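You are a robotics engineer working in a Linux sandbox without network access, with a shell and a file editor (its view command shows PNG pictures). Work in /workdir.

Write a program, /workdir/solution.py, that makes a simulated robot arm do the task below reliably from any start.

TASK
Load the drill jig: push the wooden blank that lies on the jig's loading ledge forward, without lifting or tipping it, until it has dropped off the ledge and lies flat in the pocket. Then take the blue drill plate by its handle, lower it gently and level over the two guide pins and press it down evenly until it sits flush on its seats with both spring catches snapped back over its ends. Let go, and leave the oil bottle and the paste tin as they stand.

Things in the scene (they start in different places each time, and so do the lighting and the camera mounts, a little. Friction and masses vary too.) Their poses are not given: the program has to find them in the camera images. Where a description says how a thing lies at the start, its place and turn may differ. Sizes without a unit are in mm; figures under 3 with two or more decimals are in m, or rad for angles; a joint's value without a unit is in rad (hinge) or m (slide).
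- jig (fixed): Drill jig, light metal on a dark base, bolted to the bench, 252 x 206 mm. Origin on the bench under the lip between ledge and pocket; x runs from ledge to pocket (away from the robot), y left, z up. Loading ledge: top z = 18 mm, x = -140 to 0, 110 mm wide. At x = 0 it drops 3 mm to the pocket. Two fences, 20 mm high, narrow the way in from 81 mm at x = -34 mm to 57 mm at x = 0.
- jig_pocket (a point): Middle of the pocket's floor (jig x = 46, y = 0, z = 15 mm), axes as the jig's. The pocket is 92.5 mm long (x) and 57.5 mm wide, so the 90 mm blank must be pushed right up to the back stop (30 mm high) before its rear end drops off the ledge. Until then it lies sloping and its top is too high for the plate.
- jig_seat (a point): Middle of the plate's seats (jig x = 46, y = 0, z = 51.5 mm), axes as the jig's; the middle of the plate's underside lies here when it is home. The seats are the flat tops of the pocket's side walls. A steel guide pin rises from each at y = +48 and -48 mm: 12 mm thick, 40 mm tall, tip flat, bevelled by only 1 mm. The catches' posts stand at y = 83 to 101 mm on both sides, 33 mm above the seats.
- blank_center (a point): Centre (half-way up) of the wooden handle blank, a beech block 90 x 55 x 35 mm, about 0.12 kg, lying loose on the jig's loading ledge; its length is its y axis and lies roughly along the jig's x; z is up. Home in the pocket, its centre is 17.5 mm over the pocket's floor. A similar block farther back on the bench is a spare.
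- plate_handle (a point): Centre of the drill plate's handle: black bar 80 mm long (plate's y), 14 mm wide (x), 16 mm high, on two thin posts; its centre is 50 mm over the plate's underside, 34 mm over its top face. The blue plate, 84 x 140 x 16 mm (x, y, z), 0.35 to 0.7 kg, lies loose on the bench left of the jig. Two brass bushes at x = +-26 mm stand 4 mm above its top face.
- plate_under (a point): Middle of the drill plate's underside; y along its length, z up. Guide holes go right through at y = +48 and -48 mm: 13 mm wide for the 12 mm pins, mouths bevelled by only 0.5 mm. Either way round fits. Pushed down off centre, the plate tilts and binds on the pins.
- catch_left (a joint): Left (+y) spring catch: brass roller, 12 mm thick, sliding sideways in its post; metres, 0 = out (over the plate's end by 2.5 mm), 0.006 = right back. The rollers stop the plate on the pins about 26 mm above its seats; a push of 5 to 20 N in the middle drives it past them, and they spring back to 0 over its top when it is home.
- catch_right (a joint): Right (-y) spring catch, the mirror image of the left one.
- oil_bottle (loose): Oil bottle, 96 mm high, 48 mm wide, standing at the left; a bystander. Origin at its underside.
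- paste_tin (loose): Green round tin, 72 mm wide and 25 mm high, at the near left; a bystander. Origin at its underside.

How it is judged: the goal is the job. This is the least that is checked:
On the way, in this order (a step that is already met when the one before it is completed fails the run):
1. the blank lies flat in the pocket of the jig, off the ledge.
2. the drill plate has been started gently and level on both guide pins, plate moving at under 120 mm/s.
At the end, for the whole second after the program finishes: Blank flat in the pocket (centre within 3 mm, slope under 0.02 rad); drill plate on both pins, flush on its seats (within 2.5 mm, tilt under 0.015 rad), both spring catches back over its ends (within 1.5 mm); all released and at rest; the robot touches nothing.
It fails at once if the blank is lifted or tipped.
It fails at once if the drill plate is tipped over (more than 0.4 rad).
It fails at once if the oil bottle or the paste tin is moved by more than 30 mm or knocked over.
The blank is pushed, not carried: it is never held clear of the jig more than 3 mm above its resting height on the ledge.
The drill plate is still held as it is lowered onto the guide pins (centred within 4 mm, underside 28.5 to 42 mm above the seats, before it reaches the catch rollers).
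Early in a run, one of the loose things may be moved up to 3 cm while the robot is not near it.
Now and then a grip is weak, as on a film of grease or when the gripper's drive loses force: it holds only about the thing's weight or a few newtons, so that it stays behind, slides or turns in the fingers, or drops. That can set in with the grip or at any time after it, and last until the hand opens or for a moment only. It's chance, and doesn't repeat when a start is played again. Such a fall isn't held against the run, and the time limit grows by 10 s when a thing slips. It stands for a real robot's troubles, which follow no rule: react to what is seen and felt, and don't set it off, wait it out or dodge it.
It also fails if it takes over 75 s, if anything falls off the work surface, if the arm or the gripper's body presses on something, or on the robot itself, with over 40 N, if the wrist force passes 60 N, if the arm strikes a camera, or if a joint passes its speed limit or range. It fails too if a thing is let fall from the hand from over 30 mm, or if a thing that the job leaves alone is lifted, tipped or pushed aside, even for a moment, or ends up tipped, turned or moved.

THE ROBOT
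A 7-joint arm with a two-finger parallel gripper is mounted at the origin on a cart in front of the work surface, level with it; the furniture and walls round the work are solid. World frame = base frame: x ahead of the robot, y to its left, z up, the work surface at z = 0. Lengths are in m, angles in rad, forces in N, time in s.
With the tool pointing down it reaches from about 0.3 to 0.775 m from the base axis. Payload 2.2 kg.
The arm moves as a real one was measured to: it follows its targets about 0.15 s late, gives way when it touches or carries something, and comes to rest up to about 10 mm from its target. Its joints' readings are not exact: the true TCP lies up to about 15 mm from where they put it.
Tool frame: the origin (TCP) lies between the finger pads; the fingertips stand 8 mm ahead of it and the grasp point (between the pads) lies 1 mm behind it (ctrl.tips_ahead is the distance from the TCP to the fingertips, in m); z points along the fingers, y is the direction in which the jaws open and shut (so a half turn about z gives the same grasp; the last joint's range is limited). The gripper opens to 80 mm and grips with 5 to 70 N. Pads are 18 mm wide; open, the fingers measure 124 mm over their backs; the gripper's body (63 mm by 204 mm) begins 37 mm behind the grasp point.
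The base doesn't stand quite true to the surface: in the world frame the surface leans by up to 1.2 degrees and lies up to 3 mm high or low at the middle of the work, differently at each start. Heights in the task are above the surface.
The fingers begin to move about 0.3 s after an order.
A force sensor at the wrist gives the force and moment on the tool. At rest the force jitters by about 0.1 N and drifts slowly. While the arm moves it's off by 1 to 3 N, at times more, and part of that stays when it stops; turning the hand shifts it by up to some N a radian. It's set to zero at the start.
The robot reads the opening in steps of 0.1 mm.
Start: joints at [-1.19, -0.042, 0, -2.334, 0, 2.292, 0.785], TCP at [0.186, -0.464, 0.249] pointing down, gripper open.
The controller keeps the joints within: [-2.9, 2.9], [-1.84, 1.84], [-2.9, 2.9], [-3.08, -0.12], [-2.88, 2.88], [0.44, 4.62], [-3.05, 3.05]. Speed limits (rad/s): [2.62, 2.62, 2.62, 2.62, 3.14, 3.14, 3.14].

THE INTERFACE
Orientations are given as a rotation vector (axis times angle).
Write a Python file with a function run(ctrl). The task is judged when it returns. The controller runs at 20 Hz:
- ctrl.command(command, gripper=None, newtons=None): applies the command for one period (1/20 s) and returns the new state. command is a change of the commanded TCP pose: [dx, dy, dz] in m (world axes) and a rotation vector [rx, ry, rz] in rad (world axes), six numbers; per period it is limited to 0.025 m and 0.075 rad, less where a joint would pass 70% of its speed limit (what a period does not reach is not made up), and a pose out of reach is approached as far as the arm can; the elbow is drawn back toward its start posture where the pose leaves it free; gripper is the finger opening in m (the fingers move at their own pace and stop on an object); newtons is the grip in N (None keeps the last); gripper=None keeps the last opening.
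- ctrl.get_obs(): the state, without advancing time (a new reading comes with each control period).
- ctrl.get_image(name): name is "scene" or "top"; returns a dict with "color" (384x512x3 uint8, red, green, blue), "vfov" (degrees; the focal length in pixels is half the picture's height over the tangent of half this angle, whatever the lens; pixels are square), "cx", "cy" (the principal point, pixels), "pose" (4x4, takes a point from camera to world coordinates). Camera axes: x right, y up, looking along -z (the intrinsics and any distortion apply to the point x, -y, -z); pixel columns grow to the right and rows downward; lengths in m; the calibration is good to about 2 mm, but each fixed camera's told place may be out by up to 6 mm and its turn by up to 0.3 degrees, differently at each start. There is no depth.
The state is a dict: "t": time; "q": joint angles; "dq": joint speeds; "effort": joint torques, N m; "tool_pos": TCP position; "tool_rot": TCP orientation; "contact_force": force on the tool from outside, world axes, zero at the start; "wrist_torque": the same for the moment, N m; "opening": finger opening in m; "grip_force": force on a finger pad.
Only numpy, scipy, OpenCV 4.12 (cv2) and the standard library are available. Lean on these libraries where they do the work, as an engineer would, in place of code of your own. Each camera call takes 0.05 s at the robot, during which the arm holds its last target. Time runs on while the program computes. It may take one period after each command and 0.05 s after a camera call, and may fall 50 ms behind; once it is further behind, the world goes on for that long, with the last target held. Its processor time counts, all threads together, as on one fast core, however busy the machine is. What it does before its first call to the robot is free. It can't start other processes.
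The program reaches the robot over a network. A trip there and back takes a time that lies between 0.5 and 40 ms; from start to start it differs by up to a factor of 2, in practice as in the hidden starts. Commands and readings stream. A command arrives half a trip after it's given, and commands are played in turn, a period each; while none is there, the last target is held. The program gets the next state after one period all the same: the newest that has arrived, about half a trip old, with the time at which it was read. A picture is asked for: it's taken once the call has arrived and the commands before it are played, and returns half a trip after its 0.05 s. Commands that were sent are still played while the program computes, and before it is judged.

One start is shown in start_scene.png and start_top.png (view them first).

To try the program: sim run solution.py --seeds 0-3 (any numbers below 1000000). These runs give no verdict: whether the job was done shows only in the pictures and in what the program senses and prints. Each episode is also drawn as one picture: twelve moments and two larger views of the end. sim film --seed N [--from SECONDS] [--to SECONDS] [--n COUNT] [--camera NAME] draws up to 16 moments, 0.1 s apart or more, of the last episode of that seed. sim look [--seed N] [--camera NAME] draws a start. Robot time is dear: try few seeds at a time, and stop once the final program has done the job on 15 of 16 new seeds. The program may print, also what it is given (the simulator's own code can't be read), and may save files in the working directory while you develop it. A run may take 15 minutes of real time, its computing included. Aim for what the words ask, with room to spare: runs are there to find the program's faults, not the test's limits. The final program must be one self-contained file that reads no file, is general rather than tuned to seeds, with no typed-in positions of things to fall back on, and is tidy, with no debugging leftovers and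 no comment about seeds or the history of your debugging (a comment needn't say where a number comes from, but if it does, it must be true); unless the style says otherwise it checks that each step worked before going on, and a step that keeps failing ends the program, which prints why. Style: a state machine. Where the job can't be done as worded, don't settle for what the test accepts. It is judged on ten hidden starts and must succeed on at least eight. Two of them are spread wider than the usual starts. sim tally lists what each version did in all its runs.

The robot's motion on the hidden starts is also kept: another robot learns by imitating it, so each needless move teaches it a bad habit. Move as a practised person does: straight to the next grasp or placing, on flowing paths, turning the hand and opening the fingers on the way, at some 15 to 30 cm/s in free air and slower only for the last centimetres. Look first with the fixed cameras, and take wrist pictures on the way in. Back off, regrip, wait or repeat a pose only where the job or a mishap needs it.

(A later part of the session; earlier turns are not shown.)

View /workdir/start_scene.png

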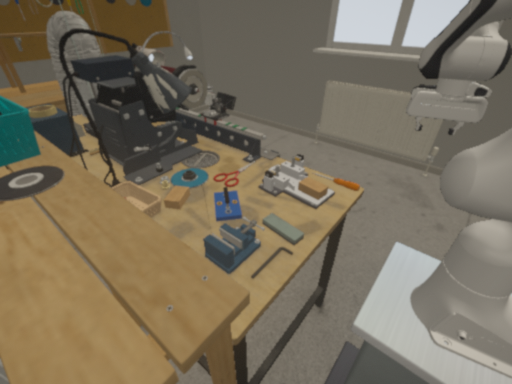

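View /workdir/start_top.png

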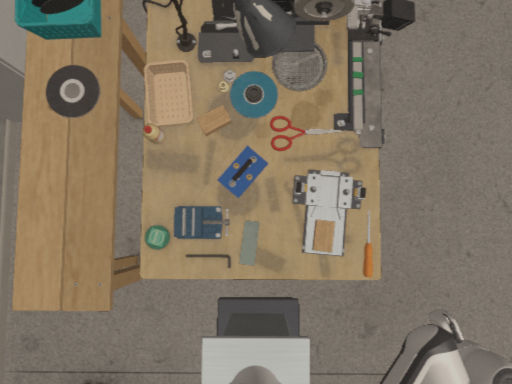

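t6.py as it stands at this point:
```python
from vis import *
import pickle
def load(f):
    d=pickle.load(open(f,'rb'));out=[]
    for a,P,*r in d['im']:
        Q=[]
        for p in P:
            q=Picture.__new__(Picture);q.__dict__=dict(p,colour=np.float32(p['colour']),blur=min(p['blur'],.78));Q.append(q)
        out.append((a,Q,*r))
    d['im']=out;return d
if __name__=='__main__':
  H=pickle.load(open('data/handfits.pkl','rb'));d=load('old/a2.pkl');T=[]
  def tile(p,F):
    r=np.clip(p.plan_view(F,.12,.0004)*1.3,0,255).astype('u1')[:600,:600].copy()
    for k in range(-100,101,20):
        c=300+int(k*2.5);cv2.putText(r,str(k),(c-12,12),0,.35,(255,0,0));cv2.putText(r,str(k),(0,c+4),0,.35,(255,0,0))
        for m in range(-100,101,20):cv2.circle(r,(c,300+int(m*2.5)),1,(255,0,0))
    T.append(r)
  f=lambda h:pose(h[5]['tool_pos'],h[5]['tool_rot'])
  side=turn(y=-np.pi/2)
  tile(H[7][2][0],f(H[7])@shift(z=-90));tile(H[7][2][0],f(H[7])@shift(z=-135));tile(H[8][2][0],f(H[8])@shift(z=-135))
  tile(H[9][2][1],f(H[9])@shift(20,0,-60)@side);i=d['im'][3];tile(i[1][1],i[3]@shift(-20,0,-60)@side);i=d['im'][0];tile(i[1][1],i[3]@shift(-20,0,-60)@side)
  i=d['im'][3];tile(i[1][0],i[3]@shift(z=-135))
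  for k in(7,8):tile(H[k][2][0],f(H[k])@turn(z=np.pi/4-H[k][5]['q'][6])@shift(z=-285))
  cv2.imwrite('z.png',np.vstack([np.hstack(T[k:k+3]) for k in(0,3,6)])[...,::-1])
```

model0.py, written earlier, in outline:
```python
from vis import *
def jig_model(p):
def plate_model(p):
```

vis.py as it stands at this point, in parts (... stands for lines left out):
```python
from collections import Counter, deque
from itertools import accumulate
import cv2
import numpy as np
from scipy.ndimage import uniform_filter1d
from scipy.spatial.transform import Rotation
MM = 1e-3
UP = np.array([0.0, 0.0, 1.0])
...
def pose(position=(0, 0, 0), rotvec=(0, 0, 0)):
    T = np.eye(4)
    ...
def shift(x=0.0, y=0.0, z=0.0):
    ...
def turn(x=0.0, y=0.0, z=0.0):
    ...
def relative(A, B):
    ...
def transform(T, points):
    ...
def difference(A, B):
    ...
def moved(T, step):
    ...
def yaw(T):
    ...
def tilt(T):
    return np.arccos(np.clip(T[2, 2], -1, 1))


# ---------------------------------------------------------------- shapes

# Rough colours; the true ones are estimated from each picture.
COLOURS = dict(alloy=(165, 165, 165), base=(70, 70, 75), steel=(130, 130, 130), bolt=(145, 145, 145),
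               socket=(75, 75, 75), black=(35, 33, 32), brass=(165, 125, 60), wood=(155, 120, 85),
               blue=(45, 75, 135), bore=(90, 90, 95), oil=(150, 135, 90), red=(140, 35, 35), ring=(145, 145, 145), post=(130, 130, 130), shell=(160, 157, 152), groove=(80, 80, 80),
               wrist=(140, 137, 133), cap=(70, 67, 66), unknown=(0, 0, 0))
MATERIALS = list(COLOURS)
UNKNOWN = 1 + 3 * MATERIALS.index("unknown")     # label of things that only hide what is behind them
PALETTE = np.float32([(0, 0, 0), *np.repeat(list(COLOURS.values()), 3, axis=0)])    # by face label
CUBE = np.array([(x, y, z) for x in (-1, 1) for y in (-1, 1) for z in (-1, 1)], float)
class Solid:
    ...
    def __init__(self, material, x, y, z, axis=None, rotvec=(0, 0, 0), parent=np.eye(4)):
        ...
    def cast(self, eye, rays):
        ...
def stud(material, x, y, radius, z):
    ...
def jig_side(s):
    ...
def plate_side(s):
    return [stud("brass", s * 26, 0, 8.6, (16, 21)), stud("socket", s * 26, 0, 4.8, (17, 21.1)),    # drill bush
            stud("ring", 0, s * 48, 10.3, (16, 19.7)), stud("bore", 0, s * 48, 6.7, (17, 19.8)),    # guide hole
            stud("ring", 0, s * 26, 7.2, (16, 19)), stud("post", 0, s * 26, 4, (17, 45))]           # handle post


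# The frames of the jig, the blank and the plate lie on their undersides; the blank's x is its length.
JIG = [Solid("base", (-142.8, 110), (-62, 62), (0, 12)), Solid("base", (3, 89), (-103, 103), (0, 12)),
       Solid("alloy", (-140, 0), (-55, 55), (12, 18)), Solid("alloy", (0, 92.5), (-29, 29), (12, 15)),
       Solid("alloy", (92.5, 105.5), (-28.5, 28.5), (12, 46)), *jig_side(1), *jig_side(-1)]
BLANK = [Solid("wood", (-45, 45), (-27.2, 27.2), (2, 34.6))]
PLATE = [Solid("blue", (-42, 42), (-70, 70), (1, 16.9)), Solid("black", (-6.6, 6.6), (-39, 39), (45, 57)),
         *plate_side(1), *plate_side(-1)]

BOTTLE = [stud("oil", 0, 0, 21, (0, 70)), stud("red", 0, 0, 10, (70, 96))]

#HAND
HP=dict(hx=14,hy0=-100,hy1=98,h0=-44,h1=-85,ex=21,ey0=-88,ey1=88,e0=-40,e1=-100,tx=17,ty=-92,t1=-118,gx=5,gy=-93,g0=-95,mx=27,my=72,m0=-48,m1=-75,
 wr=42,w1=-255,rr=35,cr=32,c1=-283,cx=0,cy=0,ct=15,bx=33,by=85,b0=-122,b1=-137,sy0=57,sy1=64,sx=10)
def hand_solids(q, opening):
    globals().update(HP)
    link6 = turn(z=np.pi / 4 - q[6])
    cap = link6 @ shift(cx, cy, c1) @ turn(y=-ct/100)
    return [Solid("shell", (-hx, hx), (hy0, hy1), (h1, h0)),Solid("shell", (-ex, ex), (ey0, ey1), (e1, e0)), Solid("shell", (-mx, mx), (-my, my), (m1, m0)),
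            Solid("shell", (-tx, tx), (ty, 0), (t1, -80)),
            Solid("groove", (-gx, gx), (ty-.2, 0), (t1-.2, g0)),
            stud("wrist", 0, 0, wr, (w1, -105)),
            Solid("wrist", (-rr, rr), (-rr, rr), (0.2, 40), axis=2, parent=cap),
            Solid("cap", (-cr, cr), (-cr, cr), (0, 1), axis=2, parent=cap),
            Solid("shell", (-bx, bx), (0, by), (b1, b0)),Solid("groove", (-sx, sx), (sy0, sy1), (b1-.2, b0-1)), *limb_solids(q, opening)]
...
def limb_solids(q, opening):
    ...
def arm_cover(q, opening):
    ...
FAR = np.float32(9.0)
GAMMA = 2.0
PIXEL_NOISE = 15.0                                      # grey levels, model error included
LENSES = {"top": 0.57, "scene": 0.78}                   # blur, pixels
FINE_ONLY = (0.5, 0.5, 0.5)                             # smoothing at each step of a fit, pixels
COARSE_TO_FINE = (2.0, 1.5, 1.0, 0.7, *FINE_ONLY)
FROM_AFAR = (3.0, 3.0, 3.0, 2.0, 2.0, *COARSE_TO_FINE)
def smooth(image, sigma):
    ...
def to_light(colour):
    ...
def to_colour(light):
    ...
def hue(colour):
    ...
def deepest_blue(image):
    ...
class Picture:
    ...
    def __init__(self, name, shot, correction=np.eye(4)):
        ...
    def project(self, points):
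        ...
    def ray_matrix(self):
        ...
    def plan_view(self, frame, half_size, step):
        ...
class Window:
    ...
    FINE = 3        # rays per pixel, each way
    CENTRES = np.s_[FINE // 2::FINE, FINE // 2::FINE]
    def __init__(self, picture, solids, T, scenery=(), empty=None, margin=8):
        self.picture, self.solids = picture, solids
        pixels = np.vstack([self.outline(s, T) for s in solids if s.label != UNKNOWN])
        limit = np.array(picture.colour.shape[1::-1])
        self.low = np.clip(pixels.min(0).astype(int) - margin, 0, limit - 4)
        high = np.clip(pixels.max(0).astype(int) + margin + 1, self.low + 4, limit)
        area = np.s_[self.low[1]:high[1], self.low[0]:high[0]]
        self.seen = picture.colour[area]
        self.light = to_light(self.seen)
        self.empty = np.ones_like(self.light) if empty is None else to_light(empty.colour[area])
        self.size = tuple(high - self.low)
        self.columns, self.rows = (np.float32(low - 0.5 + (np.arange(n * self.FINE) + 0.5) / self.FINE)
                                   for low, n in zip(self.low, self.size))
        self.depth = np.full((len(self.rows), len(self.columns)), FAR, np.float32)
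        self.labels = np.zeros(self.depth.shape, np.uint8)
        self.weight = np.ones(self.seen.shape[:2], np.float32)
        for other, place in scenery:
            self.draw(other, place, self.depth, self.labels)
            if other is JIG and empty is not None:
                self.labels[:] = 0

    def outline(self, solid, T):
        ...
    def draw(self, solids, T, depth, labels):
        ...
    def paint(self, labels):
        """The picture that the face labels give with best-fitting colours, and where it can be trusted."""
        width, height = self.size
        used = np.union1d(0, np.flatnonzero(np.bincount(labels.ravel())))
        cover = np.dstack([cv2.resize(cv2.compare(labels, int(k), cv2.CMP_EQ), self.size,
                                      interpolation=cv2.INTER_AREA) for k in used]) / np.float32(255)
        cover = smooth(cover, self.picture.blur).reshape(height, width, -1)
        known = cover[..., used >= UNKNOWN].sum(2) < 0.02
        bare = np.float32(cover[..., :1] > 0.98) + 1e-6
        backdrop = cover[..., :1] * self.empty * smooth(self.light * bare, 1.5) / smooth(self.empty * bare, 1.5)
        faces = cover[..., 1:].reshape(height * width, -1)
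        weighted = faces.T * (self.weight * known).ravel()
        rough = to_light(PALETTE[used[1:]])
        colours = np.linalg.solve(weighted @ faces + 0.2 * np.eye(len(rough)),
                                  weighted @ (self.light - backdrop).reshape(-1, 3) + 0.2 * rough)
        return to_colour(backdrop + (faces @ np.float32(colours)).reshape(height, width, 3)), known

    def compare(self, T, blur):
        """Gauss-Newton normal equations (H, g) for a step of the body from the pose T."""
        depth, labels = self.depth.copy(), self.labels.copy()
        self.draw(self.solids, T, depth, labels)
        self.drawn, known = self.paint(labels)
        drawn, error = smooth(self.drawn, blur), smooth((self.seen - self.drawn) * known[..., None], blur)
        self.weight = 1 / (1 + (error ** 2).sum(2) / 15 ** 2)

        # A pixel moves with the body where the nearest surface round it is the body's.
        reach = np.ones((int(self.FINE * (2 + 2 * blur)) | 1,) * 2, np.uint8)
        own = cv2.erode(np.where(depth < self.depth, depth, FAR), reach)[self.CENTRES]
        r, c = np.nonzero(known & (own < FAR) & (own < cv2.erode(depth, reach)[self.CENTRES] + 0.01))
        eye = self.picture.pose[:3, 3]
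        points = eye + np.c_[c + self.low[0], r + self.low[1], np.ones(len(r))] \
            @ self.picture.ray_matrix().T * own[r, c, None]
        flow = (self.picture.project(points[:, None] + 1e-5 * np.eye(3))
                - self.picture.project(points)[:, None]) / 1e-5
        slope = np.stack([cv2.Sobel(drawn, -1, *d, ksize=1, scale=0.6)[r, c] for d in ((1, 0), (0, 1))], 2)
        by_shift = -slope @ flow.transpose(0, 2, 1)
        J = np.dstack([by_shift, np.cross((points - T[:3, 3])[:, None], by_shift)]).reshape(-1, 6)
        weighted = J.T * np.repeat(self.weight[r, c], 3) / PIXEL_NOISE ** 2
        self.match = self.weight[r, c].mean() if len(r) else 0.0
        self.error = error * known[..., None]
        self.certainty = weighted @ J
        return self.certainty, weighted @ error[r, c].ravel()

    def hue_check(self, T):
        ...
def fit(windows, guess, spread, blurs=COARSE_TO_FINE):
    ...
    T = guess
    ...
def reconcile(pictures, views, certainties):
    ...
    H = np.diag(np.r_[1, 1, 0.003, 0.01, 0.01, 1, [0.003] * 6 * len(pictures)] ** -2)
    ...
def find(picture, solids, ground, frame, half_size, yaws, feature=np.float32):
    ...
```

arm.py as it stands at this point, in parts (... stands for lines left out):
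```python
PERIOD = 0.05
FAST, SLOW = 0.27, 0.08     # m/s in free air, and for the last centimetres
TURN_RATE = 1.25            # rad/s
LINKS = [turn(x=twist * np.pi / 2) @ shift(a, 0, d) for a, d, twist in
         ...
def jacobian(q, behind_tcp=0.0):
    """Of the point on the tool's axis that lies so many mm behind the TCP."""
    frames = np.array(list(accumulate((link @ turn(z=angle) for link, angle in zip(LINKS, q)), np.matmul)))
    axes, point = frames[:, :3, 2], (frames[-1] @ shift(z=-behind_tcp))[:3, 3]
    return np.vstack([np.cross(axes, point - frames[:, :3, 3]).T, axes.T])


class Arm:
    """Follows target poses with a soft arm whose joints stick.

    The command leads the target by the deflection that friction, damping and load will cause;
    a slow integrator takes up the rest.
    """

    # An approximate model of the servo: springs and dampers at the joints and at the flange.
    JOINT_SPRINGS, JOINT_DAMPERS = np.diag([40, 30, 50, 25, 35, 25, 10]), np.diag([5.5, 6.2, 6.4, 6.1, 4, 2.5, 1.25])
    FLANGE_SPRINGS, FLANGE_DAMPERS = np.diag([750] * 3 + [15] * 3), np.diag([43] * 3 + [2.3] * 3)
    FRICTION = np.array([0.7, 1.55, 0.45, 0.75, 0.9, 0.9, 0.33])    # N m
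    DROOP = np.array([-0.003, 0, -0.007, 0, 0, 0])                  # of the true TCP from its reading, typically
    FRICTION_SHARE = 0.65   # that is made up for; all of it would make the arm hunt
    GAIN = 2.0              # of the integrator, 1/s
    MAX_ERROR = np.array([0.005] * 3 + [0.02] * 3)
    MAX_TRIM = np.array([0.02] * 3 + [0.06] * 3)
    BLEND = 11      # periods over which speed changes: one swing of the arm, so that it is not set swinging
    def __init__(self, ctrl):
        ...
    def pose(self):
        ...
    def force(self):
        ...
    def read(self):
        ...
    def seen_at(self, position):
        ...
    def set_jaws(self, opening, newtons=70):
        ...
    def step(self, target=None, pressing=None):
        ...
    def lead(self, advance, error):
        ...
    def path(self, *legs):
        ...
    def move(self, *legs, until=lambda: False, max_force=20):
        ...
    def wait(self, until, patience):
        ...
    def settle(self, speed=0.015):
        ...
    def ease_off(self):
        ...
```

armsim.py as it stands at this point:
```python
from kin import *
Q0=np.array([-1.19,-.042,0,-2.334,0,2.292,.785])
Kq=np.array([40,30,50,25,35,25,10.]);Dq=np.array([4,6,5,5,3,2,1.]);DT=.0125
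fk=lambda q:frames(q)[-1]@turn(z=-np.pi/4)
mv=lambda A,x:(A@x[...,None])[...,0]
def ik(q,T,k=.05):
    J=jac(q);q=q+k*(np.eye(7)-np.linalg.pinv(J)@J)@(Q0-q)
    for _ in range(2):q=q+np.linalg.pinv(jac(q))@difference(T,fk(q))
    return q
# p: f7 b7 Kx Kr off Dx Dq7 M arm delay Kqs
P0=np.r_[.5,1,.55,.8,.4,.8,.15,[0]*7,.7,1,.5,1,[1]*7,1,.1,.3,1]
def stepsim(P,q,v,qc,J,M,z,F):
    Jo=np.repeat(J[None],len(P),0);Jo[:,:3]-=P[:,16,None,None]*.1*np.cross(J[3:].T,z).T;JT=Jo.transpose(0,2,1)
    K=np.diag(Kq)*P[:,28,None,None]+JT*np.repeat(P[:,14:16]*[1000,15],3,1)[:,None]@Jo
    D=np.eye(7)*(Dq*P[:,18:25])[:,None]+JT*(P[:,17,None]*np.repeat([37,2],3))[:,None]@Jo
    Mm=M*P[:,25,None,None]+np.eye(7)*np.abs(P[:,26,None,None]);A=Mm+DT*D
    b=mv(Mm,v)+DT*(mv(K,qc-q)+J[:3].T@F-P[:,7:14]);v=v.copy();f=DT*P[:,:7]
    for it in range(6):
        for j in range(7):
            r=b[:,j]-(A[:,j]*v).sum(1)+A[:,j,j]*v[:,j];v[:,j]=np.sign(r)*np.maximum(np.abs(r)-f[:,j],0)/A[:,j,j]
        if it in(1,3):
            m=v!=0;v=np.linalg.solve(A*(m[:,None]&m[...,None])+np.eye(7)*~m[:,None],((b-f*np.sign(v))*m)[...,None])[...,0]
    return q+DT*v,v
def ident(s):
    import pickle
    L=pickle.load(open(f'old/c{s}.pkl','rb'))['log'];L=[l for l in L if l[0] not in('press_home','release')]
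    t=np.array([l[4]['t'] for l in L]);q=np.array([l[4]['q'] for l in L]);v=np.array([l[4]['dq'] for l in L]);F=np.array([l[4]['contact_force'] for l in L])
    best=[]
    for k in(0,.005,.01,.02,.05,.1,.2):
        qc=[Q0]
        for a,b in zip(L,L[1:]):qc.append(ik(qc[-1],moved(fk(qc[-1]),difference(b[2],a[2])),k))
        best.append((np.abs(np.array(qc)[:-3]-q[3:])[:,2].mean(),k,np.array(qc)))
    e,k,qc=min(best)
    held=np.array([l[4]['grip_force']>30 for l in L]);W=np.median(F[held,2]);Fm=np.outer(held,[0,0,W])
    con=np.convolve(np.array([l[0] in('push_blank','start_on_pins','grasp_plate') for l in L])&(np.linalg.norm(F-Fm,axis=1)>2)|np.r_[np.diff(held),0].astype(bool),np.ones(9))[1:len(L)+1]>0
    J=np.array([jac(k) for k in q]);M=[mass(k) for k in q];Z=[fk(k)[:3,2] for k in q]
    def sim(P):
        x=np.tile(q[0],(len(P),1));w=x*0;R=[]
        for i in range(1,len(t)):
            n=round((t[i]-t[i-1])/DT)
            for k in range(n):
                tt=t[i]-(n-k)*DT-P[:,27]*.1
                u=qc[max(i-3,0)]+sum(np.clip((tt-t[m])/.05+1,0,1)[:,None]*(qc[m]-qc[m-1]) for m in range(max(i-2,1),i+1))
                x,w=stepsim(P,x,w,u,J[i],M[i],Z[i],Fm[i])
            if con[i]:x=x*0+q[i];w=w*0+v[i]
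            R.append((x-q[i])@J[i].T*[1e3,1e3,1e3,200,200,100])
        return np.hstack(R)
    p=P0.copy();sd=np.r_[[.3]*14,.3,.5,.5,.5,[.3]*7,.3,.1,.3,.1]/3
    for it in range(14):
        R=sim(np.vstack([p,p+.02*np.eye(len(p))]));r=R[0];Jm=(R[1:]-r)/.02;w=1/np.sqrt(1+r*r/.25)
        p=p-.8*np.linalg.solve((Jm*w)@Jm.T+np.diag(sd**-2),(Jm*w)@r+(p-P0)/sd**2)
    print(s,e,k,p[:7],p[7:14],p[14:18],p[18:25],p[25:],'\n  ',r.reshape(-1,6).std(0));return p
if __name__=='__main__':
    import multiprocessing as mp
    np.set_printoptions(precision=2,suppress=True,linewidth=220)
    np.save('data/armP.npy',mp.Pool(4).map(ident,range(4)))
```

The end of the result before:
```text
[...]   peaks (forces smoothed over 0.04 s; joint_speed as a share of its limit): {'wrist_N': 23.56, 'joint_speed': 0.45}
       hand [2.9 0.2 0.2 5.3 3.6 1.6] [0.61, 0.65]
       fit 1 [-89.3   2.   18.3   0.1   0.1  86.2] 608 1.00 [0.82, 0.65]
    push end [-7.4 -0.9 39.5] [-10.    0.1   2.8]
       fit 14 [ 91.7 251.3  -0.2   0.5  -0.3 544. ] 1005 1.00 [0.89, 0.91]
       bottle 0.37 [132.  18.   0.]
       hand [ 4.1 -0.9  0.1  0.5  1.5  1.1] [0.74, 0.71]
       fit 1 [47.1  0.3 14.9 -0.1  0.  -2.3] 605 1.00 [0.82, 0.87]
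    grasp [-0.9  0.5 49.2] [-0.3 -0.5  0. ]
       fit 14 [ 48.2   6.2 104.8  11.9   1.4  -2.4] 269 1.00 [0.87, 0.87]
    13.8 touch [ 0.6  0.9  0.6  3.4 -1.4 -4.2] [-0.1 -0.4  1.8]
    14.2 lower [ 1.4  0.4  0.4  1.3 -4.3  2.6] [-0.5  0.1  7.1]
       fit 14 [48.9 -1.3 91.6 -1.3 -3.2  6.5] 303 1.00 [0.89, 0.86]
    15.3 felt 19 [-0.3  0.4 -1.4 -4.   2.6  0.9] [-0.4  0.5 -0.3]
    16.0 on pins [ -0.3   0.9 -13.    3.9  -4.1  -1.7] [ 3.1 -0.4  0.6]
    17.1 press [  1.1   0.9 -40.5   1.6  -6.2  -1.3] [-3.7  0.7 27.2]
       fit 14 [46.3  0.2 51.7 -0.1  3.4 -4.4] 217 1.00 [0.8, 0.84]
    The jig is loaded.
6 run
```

```bash
cd /workdir; export OMP_NUM_THREADS=1 OPENBLAS_NUM_THREADS=1; for i in 106 123 124 125 126 127 128; do cp data/r$i.pkl old/c$i.pkl; done; cat > calh.py <<'E'
from t6 import *
from model0 import show
import multiprocessing as mp,vis,glob
cv2.setNumThreads(1)
np.set_printoptions(precision=1,suppress=True,linewidth=220)
def cases():
  C=[]
  for s in(0,1,2,3,105,106,107,108,123,124,125,126,127,128):
    d=load(f'old/c{s}.pkl');J=d['jig'];I=d['im']
    xe=max(relative(J,l[3])[0,3] for l in d['log'] if l[0]=='push_blank')*1e3
    for k in(1,3):
        n,P,o,T,*_=I[k];mu=np.array([0,0,0,0,1,0.]);sd=np.array([4,4,3,.5,.5,.5])
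        if k==1:mu[0]=-7.3-xe;sd[0]=.7
        if k==1 and s==1:mu[2]=-.5;sd[2]=.3
        if k==3 and s<3:mu[2]=-2.7;sd[2]=.3
        C.append((s,k,P,I[k-1][1],o,T,J,mu,sd))
  return C
if __name__=='__main__':
  C=cases();W=[[Window(p,hand_solids(c[4]['q'],c[4]['opening']),c[5],[(JIG,c[6])],e) for p,e in zip(c[2],c[3])] for c in C]
  K=list(HP);g0=np.array(list(HP.values()),float);n=len(K);U=np.r_[[1e-3]*3,[.01]*3]
  def res(i,v):
    HP.update(zip(K,map(float,v)));S=hand_solids(C[i][4]['q'],C[i][4]['opening']);R=[]
    for w in W[i]:
        d,l=w.depth.copy(),w.labels.copy();w.draw(S,moved(C[i][5],v[n:]*U),d,l);w.drawn,k=w.paint(l)
        if not hasattr(w,'m'):w.m=(cv2.erode(np.uint8(k),np.ones((3,3)))>0)&(cv2.dilate(np.uint8((d<w.depth)&(l<UNKNOWN)),np.ones((25,25)))[w.CENTRES]>0)
        w.error=smooth((w.seen-w.drawn)*w.m[...,None],.8);R.append(w.error[w.m].ravel())
    return np.concatenate(R)
  def job(a):
    i,v=a;r=res(i,v);Jm=np.array([(res(i,v+e)-res(i,v-e)) for e in .5*np.eye(len(v))],float);w=1/(1+(r/15)**2)/30**2
    return (Jm*w)@Jm.T,-(Jm*w)@r,np.abs(r).mean()
  g=g0.copy();N=len(C);MU=np.array([c[7] for c in C]);XX=MU.copy();sd=np.r_[[3]*n,np.ravel([c[8] for c in C])]
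  for i in range(N):res(i,np.r_[g,XX[i]])
  with mp.Pool(4) as P:
    for it in range(16):
      H=np.diag(sd**-2.);b=np.r_[g0-g,(MU-XX).ravel()]/sd**2;o=P.map(job,[(i,np.r_[g,XX[i]]) for i in range(N)])
      for i,(h,bb,_) in enumerate(o):ix=np.r_[:n,n+6*i:n+6*i+6];H[np.ix_(ix,ix)]+=h;b[ix]+=bb
      s=np.linalg.solve(H,b)*1.6;g+=s[:n];XX+=s[n:].reshape(N,6);print(round(np.mean([k[2] for k in o]),2),end=' ')
  R={k:round(float(v),1) for k,v in zip(K,g)};print(R);pickle.dump((R,XX),open('data/HP.pkl','wb'))
  for i in range(N):res(i,np.r_[g,XX[i]]);print(C[i][:2],XX[i],MU[i][:3])
  show(sum([W[i] for i in(10,11,17,19,22)],[]))
E
time python3 calh.py
```

View /workdir/z.png

```text
8.62 6.47 5.67 5.42 5.28 5.21 5.17 5.12 5.12 5.12 5.09 5.1 5.09 5.09 5.08 5.09 {'hx': 17.7, 'hy0': -95.0, 'hy1': 90.0, 'h0': -41.4, 'h1': -85.2, 'ex': 17.6, 'ey0': -93.3, 'ey1': 89.1, 'e0': -40.8, 'e1': -101.8, 'tx': 15.3, 'ty': -91.8, 't1': -109.8, 'gx': 5.4, 'gy': -93.0, 'g0': -95.1, 'mx': 19.6, 'my': 71.5, 'm0': -41.5, 'm1': -78.7, 'wr': 43.5, 'w1': -248.5, 'rr': 32.5, 'cr': 33.1, 'c1': -286.8, 'cx': 2.9, 'cy': 0.7, 'ct': 19.3, 'bx': 30.7, 'by': 83.5, 'b0': -119.9, 'b1': -136.6, 'sy0': 53.6, 'sy1': 63.4, 'sx': 9.6}
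(0, 1) [-1.6 -3.2  0.3  0.3  1.4  0.2] [-1.2  0.   0. ]
(0, 3) [-0.5 -3.7 -2.4  0.6  1.3 -0.2] [ 0.   0.  -2.7]
(1, 1) [-0.1 -0.3 -0.5 -0.7  1.7 -0.6] [ 0.6  0.  -0.5]
(1, 3) [ 3.   0.5 -2.8  0.6  0.1  0.5] [ 0.   0.  -2.7]
(2, 1) [-0.4  0.4  4.5  1.7  1.9  0.3] [0.6 0.  0. ]
(2, 3) [-0.7  0.3 -2.7  1.1  2.1  0.3] [ 0.   0.  -2.7]
(3, 1) [ 0.3 -2.   2.4  0.1  1.4 -0.2] [1.3 0.  0. ]
(3, 3) [ 3.  -0.3 -2.5  0.5  0.6  0.4] [0. 0. 0.]
(105, 1) [ 0.6  0.8  3.1  0.1  0.8 -0.5] [0.3 0.  0. ]
(105, 3) [ 3.7  3.2 -3.5  1.   0.3 -1.3] [0. 0. 0.]
(106, 1) [-1.9 -3.8  0.8 -0.2  1.4 -0.4] [-2.5  0.   0. ]
(106, 3) [-4.5 -4.   1.   0.2  1.8 -0.3] [0. 0. 0.]
(107, 1) [ 1.1 -2.7  1.7  0.2  0.9 -0.8] [0.3 0.  0. ]
(107, 3) [ 2.8 -4.3 -5.8 -0.1  0.2 -0.3] [0. 0. 0.]
(108, 1) [-3.  -0.9  4.5  0.6  1.1 -0.5] [-3.8  0.   0. ]
(108, 3) [-2.8 -0.3 -4.   1.1  0.9  0.1] [0. 0. 0.]
(123, 1) [ 1.1  5.7  4.1  2.4  1.5 -0.7] [0.4 0.  0. ]
(123, 3) [ 0.1  5.  -1.4  2.7  0.4  0.9] [0. 0. 0.]
(124, 1) [ 6.   5.   4.   0.8  0.  -0.2] [6. 0. 0.]
(124, 3) [ 5.4  3.2 -3.9  0.8  0.2  0. ] [0. 0. 0.]
(125, 1) [-3.  -3.2  2.6 -0.1  1.2 -0.2] [-3.2  0.   0. ]
(125, 3) [-2.1 -1.8 -1.3  0.8  1.  -0.1] [0. 0. 0.]
(126, 1) [ 2.8  4.3  2.8  1.   0.8 -0.3] [3.3 0.  0. ]
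(126, 3) [ 4.7  3.5 -1.9  1.2  0.  -0.6] [0. 0. 0.]
(127, 1) [-1.7  0.1 -0.3  0.5  0.3 -0.3] [-3.4  0.   0. ]
(127, 3) [-2.3 -2.1 -0.9 -0.3  0.7 -0.4] [0. 0. 0.]
(128, 1) [ 1.6  0.6  4.1  0.2  0.9 -1. ] [0.1 0.  0. ]
(128, 3) [-2.4 -1.1 -2.3 -0.2  2.1  0.5] [0. 0. 0.]

real	2m16.676s
user	7m58.476s
sys	0m0.545s
```

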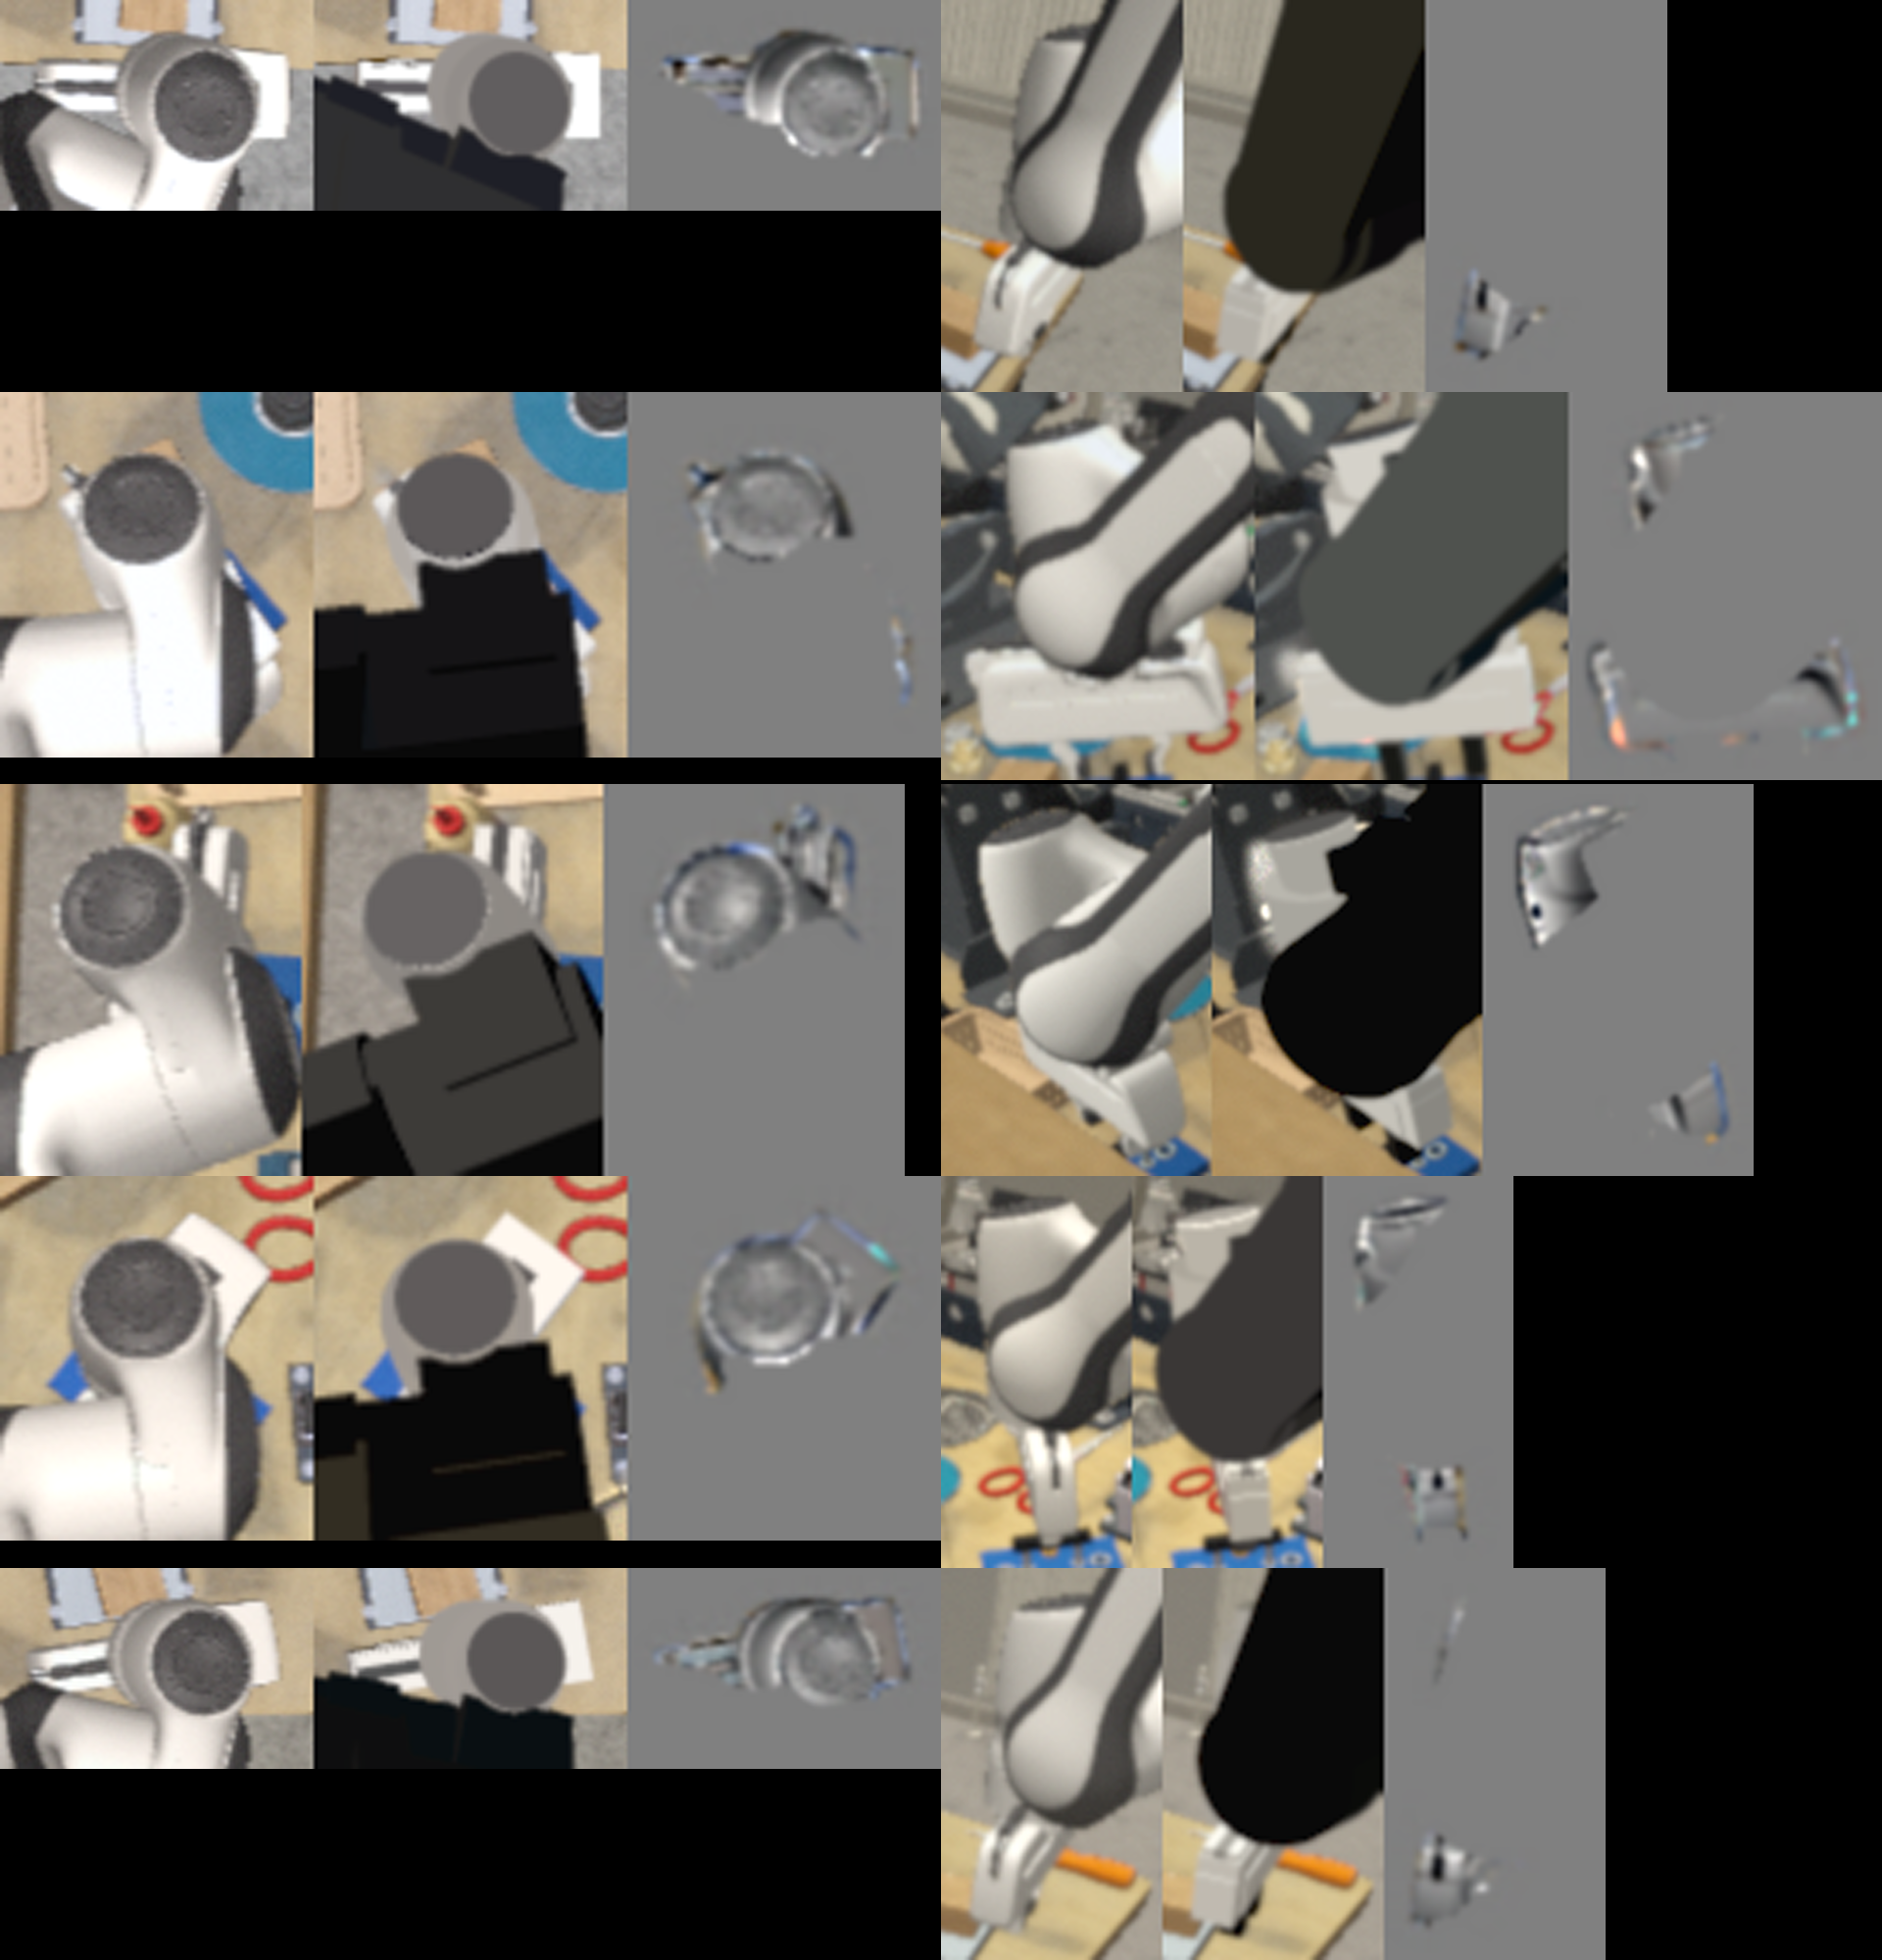

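```bash
cd /workdir; export OMP_NUM_THREADS=1 OPENBLAS_NUM_THREADS=1; python3 - <<'E'
s=open('vis.py').read()
a=s.index("#HAND");b=s.index("#END")
s=s[:a]+'''
def hand_solids(q, opening):
    """The gripper's body and the wrist with its dark cap, in the tool frame."""
    cap = turn(z=np.pi / 4 - q[6]) @ shift(3, 0.5, -287) @ turn(y=-0.19)
    return [Solid("shell", (-18, 18), (-95, 90), (-102, -41)), Solid("shell", (-15, 15), (-92, 0), (-110, -80)),
            Solid("groove", (-5.4, 5.4), (-92.2, 0), (-110.2, -95)),
            Solid("shell", (-31, 31), (0, 83.5), (-136.6, -120)), Solid("groove", (-10, 10), (54, 63), (-137, -121)),
            stud("wrist", 0, 0, 43.5, (-249, -105)),
            Solid("wrist", (-32.5, 32.5), (-32.5, 32.5), (0.2, 40), axis=2, parent=cap),
            Solid("cap", (-33, 33), (-33, 33), (0, 1), axis=2, parent=cap), *limb_solids(q, opening)]
'''+s[b+5:]
open('vis.py','w').write(s)
E
sed -i 's/np.array(\[-0.003, 0, -0.007, 0, 0, 0\])   /np.array([-0.003, 0, -0.007, 0, 0.01, 0])/' arm.py
cat > t12.py <<'E'
from calh import *
import time
C=cases();XX=pickle.load(open('data/HP.pkl','rb'))[1]
def one(a):
    i,mag,rs,bl=a;c=C[i];rng=np.random.default_rng(i);E=[]
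    for k in range(3):
        v=rng.normal(size=3);v*=mag/np.linalg.norm(v);g=moved(c[5],np.r_[(XX[i,:3]+v)*1e-3,0,.01,0]);t=time.time()
        ws=[Window(p,hand_solids(c[4]['q'],c[4]['opening']),g,[(JIG,c[6])],e) for p,e in zip(c[2],c[3])]
        E.append(np.r_[difference(fit(ws,g,[.006]*3+[rs]*3,bl),c[5])[:3]*1e3-XX[i,:3],(time.time()-t)*1e3])
    return E
with mp.Pool(4) as P:
  for rs,bl in((.001,(3,3,2,2,1.5,1,1)),(.002,(3,3,2,2,1.5,1,1)),(.0015,FROM_AFAR),(.0015,(3,3,3,2,2,1.5,1,1,.7))):
    for mag in(4,10,16):
        E=np.vstack(P.map(one,[(i,mag,rs,bl) for i in range(len(C))]));print(rs,len(bl),mag,E.mean(0),E.std(0)[:3],np.abs(E).max(0)[:3])
E
python3 t12.py
```

```text
0.001 7 4 [  0.5  -0.6  -0.2 107.1] [1.3 1.3 2.7] [4.9 4.4 7.1]
0.001 7 10 [  0.7  -0.6  -1.1 101.6] [2.7 2.6 5.5] [ 8.8  7.7 11.5]
0.001 7 16 [  0.3  -0.1  -1.3 105.8] [6.3 5.7 8.5] [12.3 13.3 18.2]
0.002 7 4 [  0.3  -0.1  -0.4 107.8] [1.2 1.2 2.8] [4.7 3.9 7. ]
0.002 7 10 [  0.5  -0.2  -1.2 109.2] [2.8 2.4 5.5] [ 9.1  6.7 11.6]
0.002 7 16 [  0.2   0.2  -1.4 106.4] [6.3 5.5 8.5] [12.6 12.7 18.3]
0.0015 12 4 [  0.5  -0.4   0.3 178.2] [1.1 1.1 3. ] [4.3 3.4 9.2]
0.0015 12 10 [  0.7  -0.6  -1.  174.1] [2.  1.8 5. ] [ 9.9  5.7 12. ]
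0.0015 12 16 [  0.9  -0.7  -1.8 173. ] [4.9 3.8 7.8] [12.6 12.6 16.6]
0.0015 9 4 [  0.5  -0.4  -0.1 137.3] [1.2 1.2 2.9] [4.9 3.8 7.7]
0.0015 9 10 [  0.7  -0.5  -1.2 124.9] [2.4 2.2 5.4] [ 9.9  6.6 11.9]
0.0015 9 16 [  0.5  -0.3  -1.6 135.4] [5.8 4.8 8.4] [11.9 13.1 18.4]
```

```bash
cd /workdir; export OMP_NUM_THREADS=1 OPENBLAS_NUM_THREADS=1; cat > t13.py <<'E'
from t6 import *
import multiprocessing as mp,sys
cv2.setNumThreads(1)
np.set_printoptions(precision=1,suppress=True,linewidth=220)
def one(s):
    d=load(f'old/c{s}.pkl');J=d['jig'];I=d['im'];n,P,o,T,B,_,ih=[i for i in I if i[0]=='start_on_pins'][0];G=I[-1][6]
    on=[l[3] for l in d['log'] if l[0]=='press_home' and .056<relative(J,l[3]@G)[2,3]<.085];E=[];rng=np.random.default_rng(s)
    for mag in(0,3,3,8,8,14):
        v=rng.normal(size=3)*[1,1,.4];g=moved(T@ih,np.r_[v*mag*1e-3/np.linalg.norm(v),0,0,0])
        ws=[Window(p,PLATE,g,[(JIG,J),(BLANK,B),(arm_cover(o['q'],o['opening']),T)],e) for p,e in zip(P,I[0][1])]
        R=fit(ws,g,(.004,.004,.002,.008,.008,.015),eval(sys.argv[1]));h=relative(T,R)
        if (on[0]@h)[0,0]<0:h=h@turn(z=np.pi)
        E.append(np.mean([difference(relative(J@shift(46),k@h),np.eye(4))*1e3 for k in on],0)[[0,1,5]])
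    return np.array(E)
S=eval(sys.argv[2]) if len(sys.argv)>2 else (105,107,108,106,123,124,125,126,127,128)
E=np.array(mp.Pool(4).map(one,S))
for s,e in zip(S,E):print(s,*e)
print('mean',*E.mean(0));print('sd',*E.std(0))
E
python3 t13.py COARSE_TO_FINE; python3 - <<'E'
s=open('vis.py').read()
s=s.replace('''        bare = np.float32(cover[..., :1] > 0.98) + 1e-6
        backdrop = cover[..., :1] * self.empty * smooth(self.light * bare, 1.5) / smooth(self.empty * bare, 1.5)
''','''        bare = np.float32(cover[..., :1] > 0.98) + 1e-6
        gain = smooth(self.light * bare, 1.5) / smooth(self.empty * bare, 1.5)
        backdrop = cover[..., :1] * self.empty * np.clip(gain, *self.gain_range)
''')
s=s.replace('''        self.size = tuple''','''        self.gain_range = (0, 1) if empty is None else (0.8, 1.15)      # the arm shades the backdrop a little
        self.size = tuple''')
s=s.replace('''        drawn, error = smooth(self.drawn, blur), smooth((self.seen - self.drawn) * known[..., None], blur)
        self.weight = 1 / (1 + (error ** 2).sum(2) / 15 ** 2)
''','''        error, *slopes = (smooth(image * known[..., None], blur) for image in
                          (self.seen - self.drawn, *(cv2.Sobel(self.drawn, -1, *d, ksize=1, scale=0.5) for d in ((1, 0), (0, 1)))))
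        self.weight = 1 / (1 + (error ** 2).sum(2) / (30 * blur) ** 2)
''')
s=s.replace("np.stack([cv2.Sobel(drawn, -1, *d, ksize=1, scale=0.6)[r, c] for d in ((1, 0), (0, 1))], 2)","np.stack([s[r, c] for s in slopes], 2)")
s=s.replace("unknown=(0, 0, 0)","unknown=(130, 130, 130)")
open('vis.py','w').write(s)
E
python3 t13.py COARSE_TO_FINE;python3 t13.py FROM_AFAR; python3 t12.py
```

```text
105 [-0.1  0.3  2.4] [-0.3  0.4  0.3] [-0.1  0.5  2.8] [ -0.2   1.  -13.1] [0.4 0.1 3.3] [ 1.  -8.3 17.6]
107 [-0.4 -1.9  0.9] [-0.2 -2.3  1.6] [-0.9 -1.  -2. ] [-1.3 -0.1 -1.6] [ 0.1 -4.8 -1. ] [ 1.   9.2 -9.7]
108 [ 0.7 -0.6  0.6] [-0.9  1.5  0.4] [-0.9  1.4  1. ] [ 2.2 -2.5  0.4] [-1.9  3.2  4.8] [ 4.  -5.7  0.5]
106 [ 0.7  1.1 -0.5] [  0.6   1.7 -13.5] [1.2 0.6 0.8] [ 0.6  0.3 -0.1] [ 2.2  0.6 -3.9] [-10.3  20.3 -13.5]
123 [ 1.2  0.1 -1.7] [ 1.   0.5 -0.9] [ 0.9 -0.1 -8.9] [ -0.8  -1.1 -52.4] [ 1.5 -0.3  1.3] [ -0.3   5.6 -46.6]
124 [-0.3  0.2  1.9] [-1.1  0.1 -5.2] [ -1.2   0.3 -11.5] [0.3 0.3 8.5] [-5.2  0.2  4.6] [ -1.8  -7.5 -14.4]
125 [0.6 0.3 0.6] [ 1.  -0.4 -1.2] [ 1.  -0.4 -1.4] [ 2.9 -4.  -6.2] [ 0.5 -0.4  0.3] [ 8.5 -9.2 -3. ]
126 [0.5 0.1 2.1] [ 0.7 -0.3  2.2] [ 0.6 -0.   3. ] [ 1.2 -4.4 -0.4] [ 1.1 -0.8  3.2] [-9.3 -8.8 11.6]
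127 [0.7 0.6 2.1] [ 1.1 -0.2  1.9] [ 1.6 -1.2  1.2] [ -2.    5.  -13.9] [-0.9  5.2 -2. ] [0.1 0.3 2.9]
128 [-1.7  2.3 -1.8] [-1.8  2.8 -3. ] [-1.7  2.8 -1.8] [-1.5  3.3 -1. ] [-1.3  0.6 -0.9] [-1.1 -3.6  9.4]
mean [0.2 0.2 0.7] [ 0.   0.4 -1.7] [ 0.   0.3 -1.7] [ 0.1 -0.2 -8. ] [-0.4  0.4  1. ] [-0.8 -0.8 -4.5]
sd [0.8 1.  1.5] [1.  1.3 4.5] [1.1 1.1 4.6] [ 1.5  2.8 16.1] [2.  2.5 2.8] [ 5.3  9.2 17.3]
105 [-0.1  0.5  1. ] [-0.1  0.5  1. ] [-0.1  0.6  1.3] [ 0.1  0.8 -5.4] [0.2 0.2 1.2] [-0.  -0.8  6.5]
107 [-0.4 -1.8  1.3] [-0.2 -2.1  2. ] [-0.6 -1.2  1.5] [-1.1 -0.4  1.2] [ 0.  -3.2  0.8] [  0.1   9.  -10. ]
108 [ 0.6 -0.6 -0.8] [-0.4  1.   0.2] [-0.2  0.5 -0.5] [ 1.6 -2.  -0.8] [-2.1  3.5  2.9] [ 3.7 -5.4 -1.8]
106 [0.8 0.8 2.5] [ 0.7  1.2 -6.3] [1.  0.5 3.3] [0.9 0.3 1.5] [1.2 0.6 2.6] [ -5.7  13.1 -33.9]
123 [ 1.1  0.4 -1.6] [ 0.9  0.7 -2.3] [ 1.   0.4 -5.1] [ -0.7  -0.1 -67.2] [ 1.1  0.3 -0.1] [ -0.1   4.  -42.8]
124 [-0.1  0.9  3.8] [-0.4  0.9 -1.5] [-0.5  1.  -4.6] [0.1 0.9 7.3] [-1.2 -1.7 -6.7] [-0.  -0.1  4.6]
125 [0.6 0.5 2.3] [0.7 0.2 0.8] [0.7 0.2 1.2] [ 1.5 -1.  -2.3] [ 0.6  0.2 -1. ] [ 3.6 -3.6 -0.5]
126 [0.5 0.4 2.7] [0.6 0.2 3.6] [0.7 0.3 3.8] [ 0.9 -0.6  3.5] [ 0.9 -0.1  4.6] [-5.  -4.8  4.5]
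127 [0.6 0.8 2.2] [0.9 0.1 1.4] [ 1.2 -0.4  1.2] [ -0.8   4.  -10.8] [-0.6  3.7  2.6] [0.5 0.3 1.4]
128 [-1.8  2.6 -2.1] [-1.8  2.8 -2. ] [-1.8  2.8 -1.6] [-1.9  3.  -2.7] [-1.5  1.8 -2. ] [-1.6  2.   0.8]
mean [0.2 0.4 1.1] [ 0.1  0.5 -0.3] [0.1 0.5 0.1] [ 0.1  0.5 -7.6] [-0.1  0.5  0.5] [-0.5  1.4 -7.1]
sd [0.8 1.1 1.9] [0.8 1.1 2.7] [0.9 1.  2.9] [ 1.1  1.7 20.4] [1.1 2.  3. ] [ 2.9  5.6 16.3]
105 [-0.   0.5  1.1] [-0.1  0.6  1.3] [-0.1  0.6  1.1] [ 0.1  0.7 -3.3] [0.2 0.3 1.3] [ 0.1  0.2 -0.4]
107 [-0.4 -1.5  2.2] [-0.2 -1.9  2.3] [-0.8 -0.6 -0. ] [-1.2  0.2 -1.1] [-0.3 -2.2 -0.6] [  0.    8.5 -25.1]
108 [ 0.6 -0.4 -2. ] [-0.5  1.1 -1.9] [-0.2  0.7 -1.9] [ 1.4 -1.5 -1.6] [-2.1  3.5  1.8] [ 3.6 -5.2 -2.5]
106 [0.8 0.8 1.1] [  0.7   2.1 -25.6] [1.  0.6 2.4] [0.8 0.5 2. ] [ 1.   1.1 -6.6] [ -6.   18.3 -32.7]
123 [ 1.   0.7 -2. ] [ 0.9  0.8 -2.1] [ 0.9  0.8 -6.2] [ -0.6   2.5 -82.7] [ 1.   0.8 -1.6] [ -0.7   3.8 -74.2]
124 [-0.4  2.1 -3.3] [ -1.2   2.1 -25.7] [ -1.2   1.6 -30.5] [0.1 1.1 7.3] [ -1.    0.2 -36.7] [-0.1  1.   4.6]
125 [0.5 0.7 2.2] [0.6 0.6 2.7] [0.6 0.6 2.9] [0.6 0.5 1.8] [0.5 0.6 2.2] [0.6 0.5 2.5]
126 [0.6 0.4 3. ] [0.6 0.4 3.9] [0.6 0.3 4. ] [0.6 0.3 2.4] [0.8 0.2 4.7] [  0.8   0.9 -32.1]
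127 [0.7 0.6 1.8] [0.9 0.2 1.4] [ 1.2 -0.5  0.9] [ -3.3  11.8 -20.2] [-0.9  5.7 -3.8] [0.2 1.  1.8]
128 [-1.8  2.7 -1.9] [-1.8  2.8 -2. ] [-1.8  2.8 -2. ] [-1.8  2.9 -1.9] [-1.6  2.3 -3.9] [-1.8  2.6 -1.9]
mean [0.2 0.7 0.2] [-0.   0.9 -4.6] [ 0.   0.7 -2.9] [-0.3  1.9 -9.7] [-0.3  1.3 -4.3] [ -0.3   3.2 -16. ]
sd [0.8 1.1 2.2] [ 0.9  1.3 10.7] [1.  0.9 9.6] [ 1.4  3.5 25.3] [ 1.1  2.1 11.3] [ 2.3  6.  23.9]
0.001 7 4 [  0.5  -0.5   0.3 107.8] [1.5 1.2 3.3] [6.1 3.5 8.8]
0.001 7 10 [  0.7  -0.5  -0.7 108.3] [1.8 1.4 5.2] [ 8.9  3.5 15.8]
0.001 7 16 [  1.   -0.6  -1.4 105.6] [2.2 1.7 7.1] [11.2  4.9 25.4]
0.002 7 4 [  0.2   0.1   0.3 100.1] [1.4 1.3 3.3] [4.6 4.1 8.7]
0.002 7 10 [  0.5   0.   -0.7 107.8] [1.8 1.5 5.2] [ 8.9  4.7 15. ]
0.002 7 16 [  0.8  -0.2  -1.4 106.2] [2.3 1.9 7.1] [ 9.1  5.3 25.8]
0.0015 12 4 [  0.4  -0.4   0.6 175.2] [1.3 1.2 3.8] [ 5.   3.2 10.7]
0.0015 12 10 [  0.6  -0.4  -0.2 176.7] [1.5 1.3 5.3] [ 5.9  3.2 17. ]
0.0015 12 16 [  0.7  -0.5  -0.8 179.9] [1.6 1.5 6.3] [ 7.3  4.  20.5]
0.0015 9 4 [  0.4  -0.2   0.4 137.6] [1.4 1.1 3.7] [ 5.5  2.7 10.2]
0.0015 9 10 [  0.6  -0.3  -0.5 133. ] [1.7 1.3 5.3] [ 7.1  3.3 16.9]
0.0015 9 16 [  0.8  -0.4  -1.1 136.1] [2.  1.6 6.9] [ 9.3  4.6 24.8]
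```

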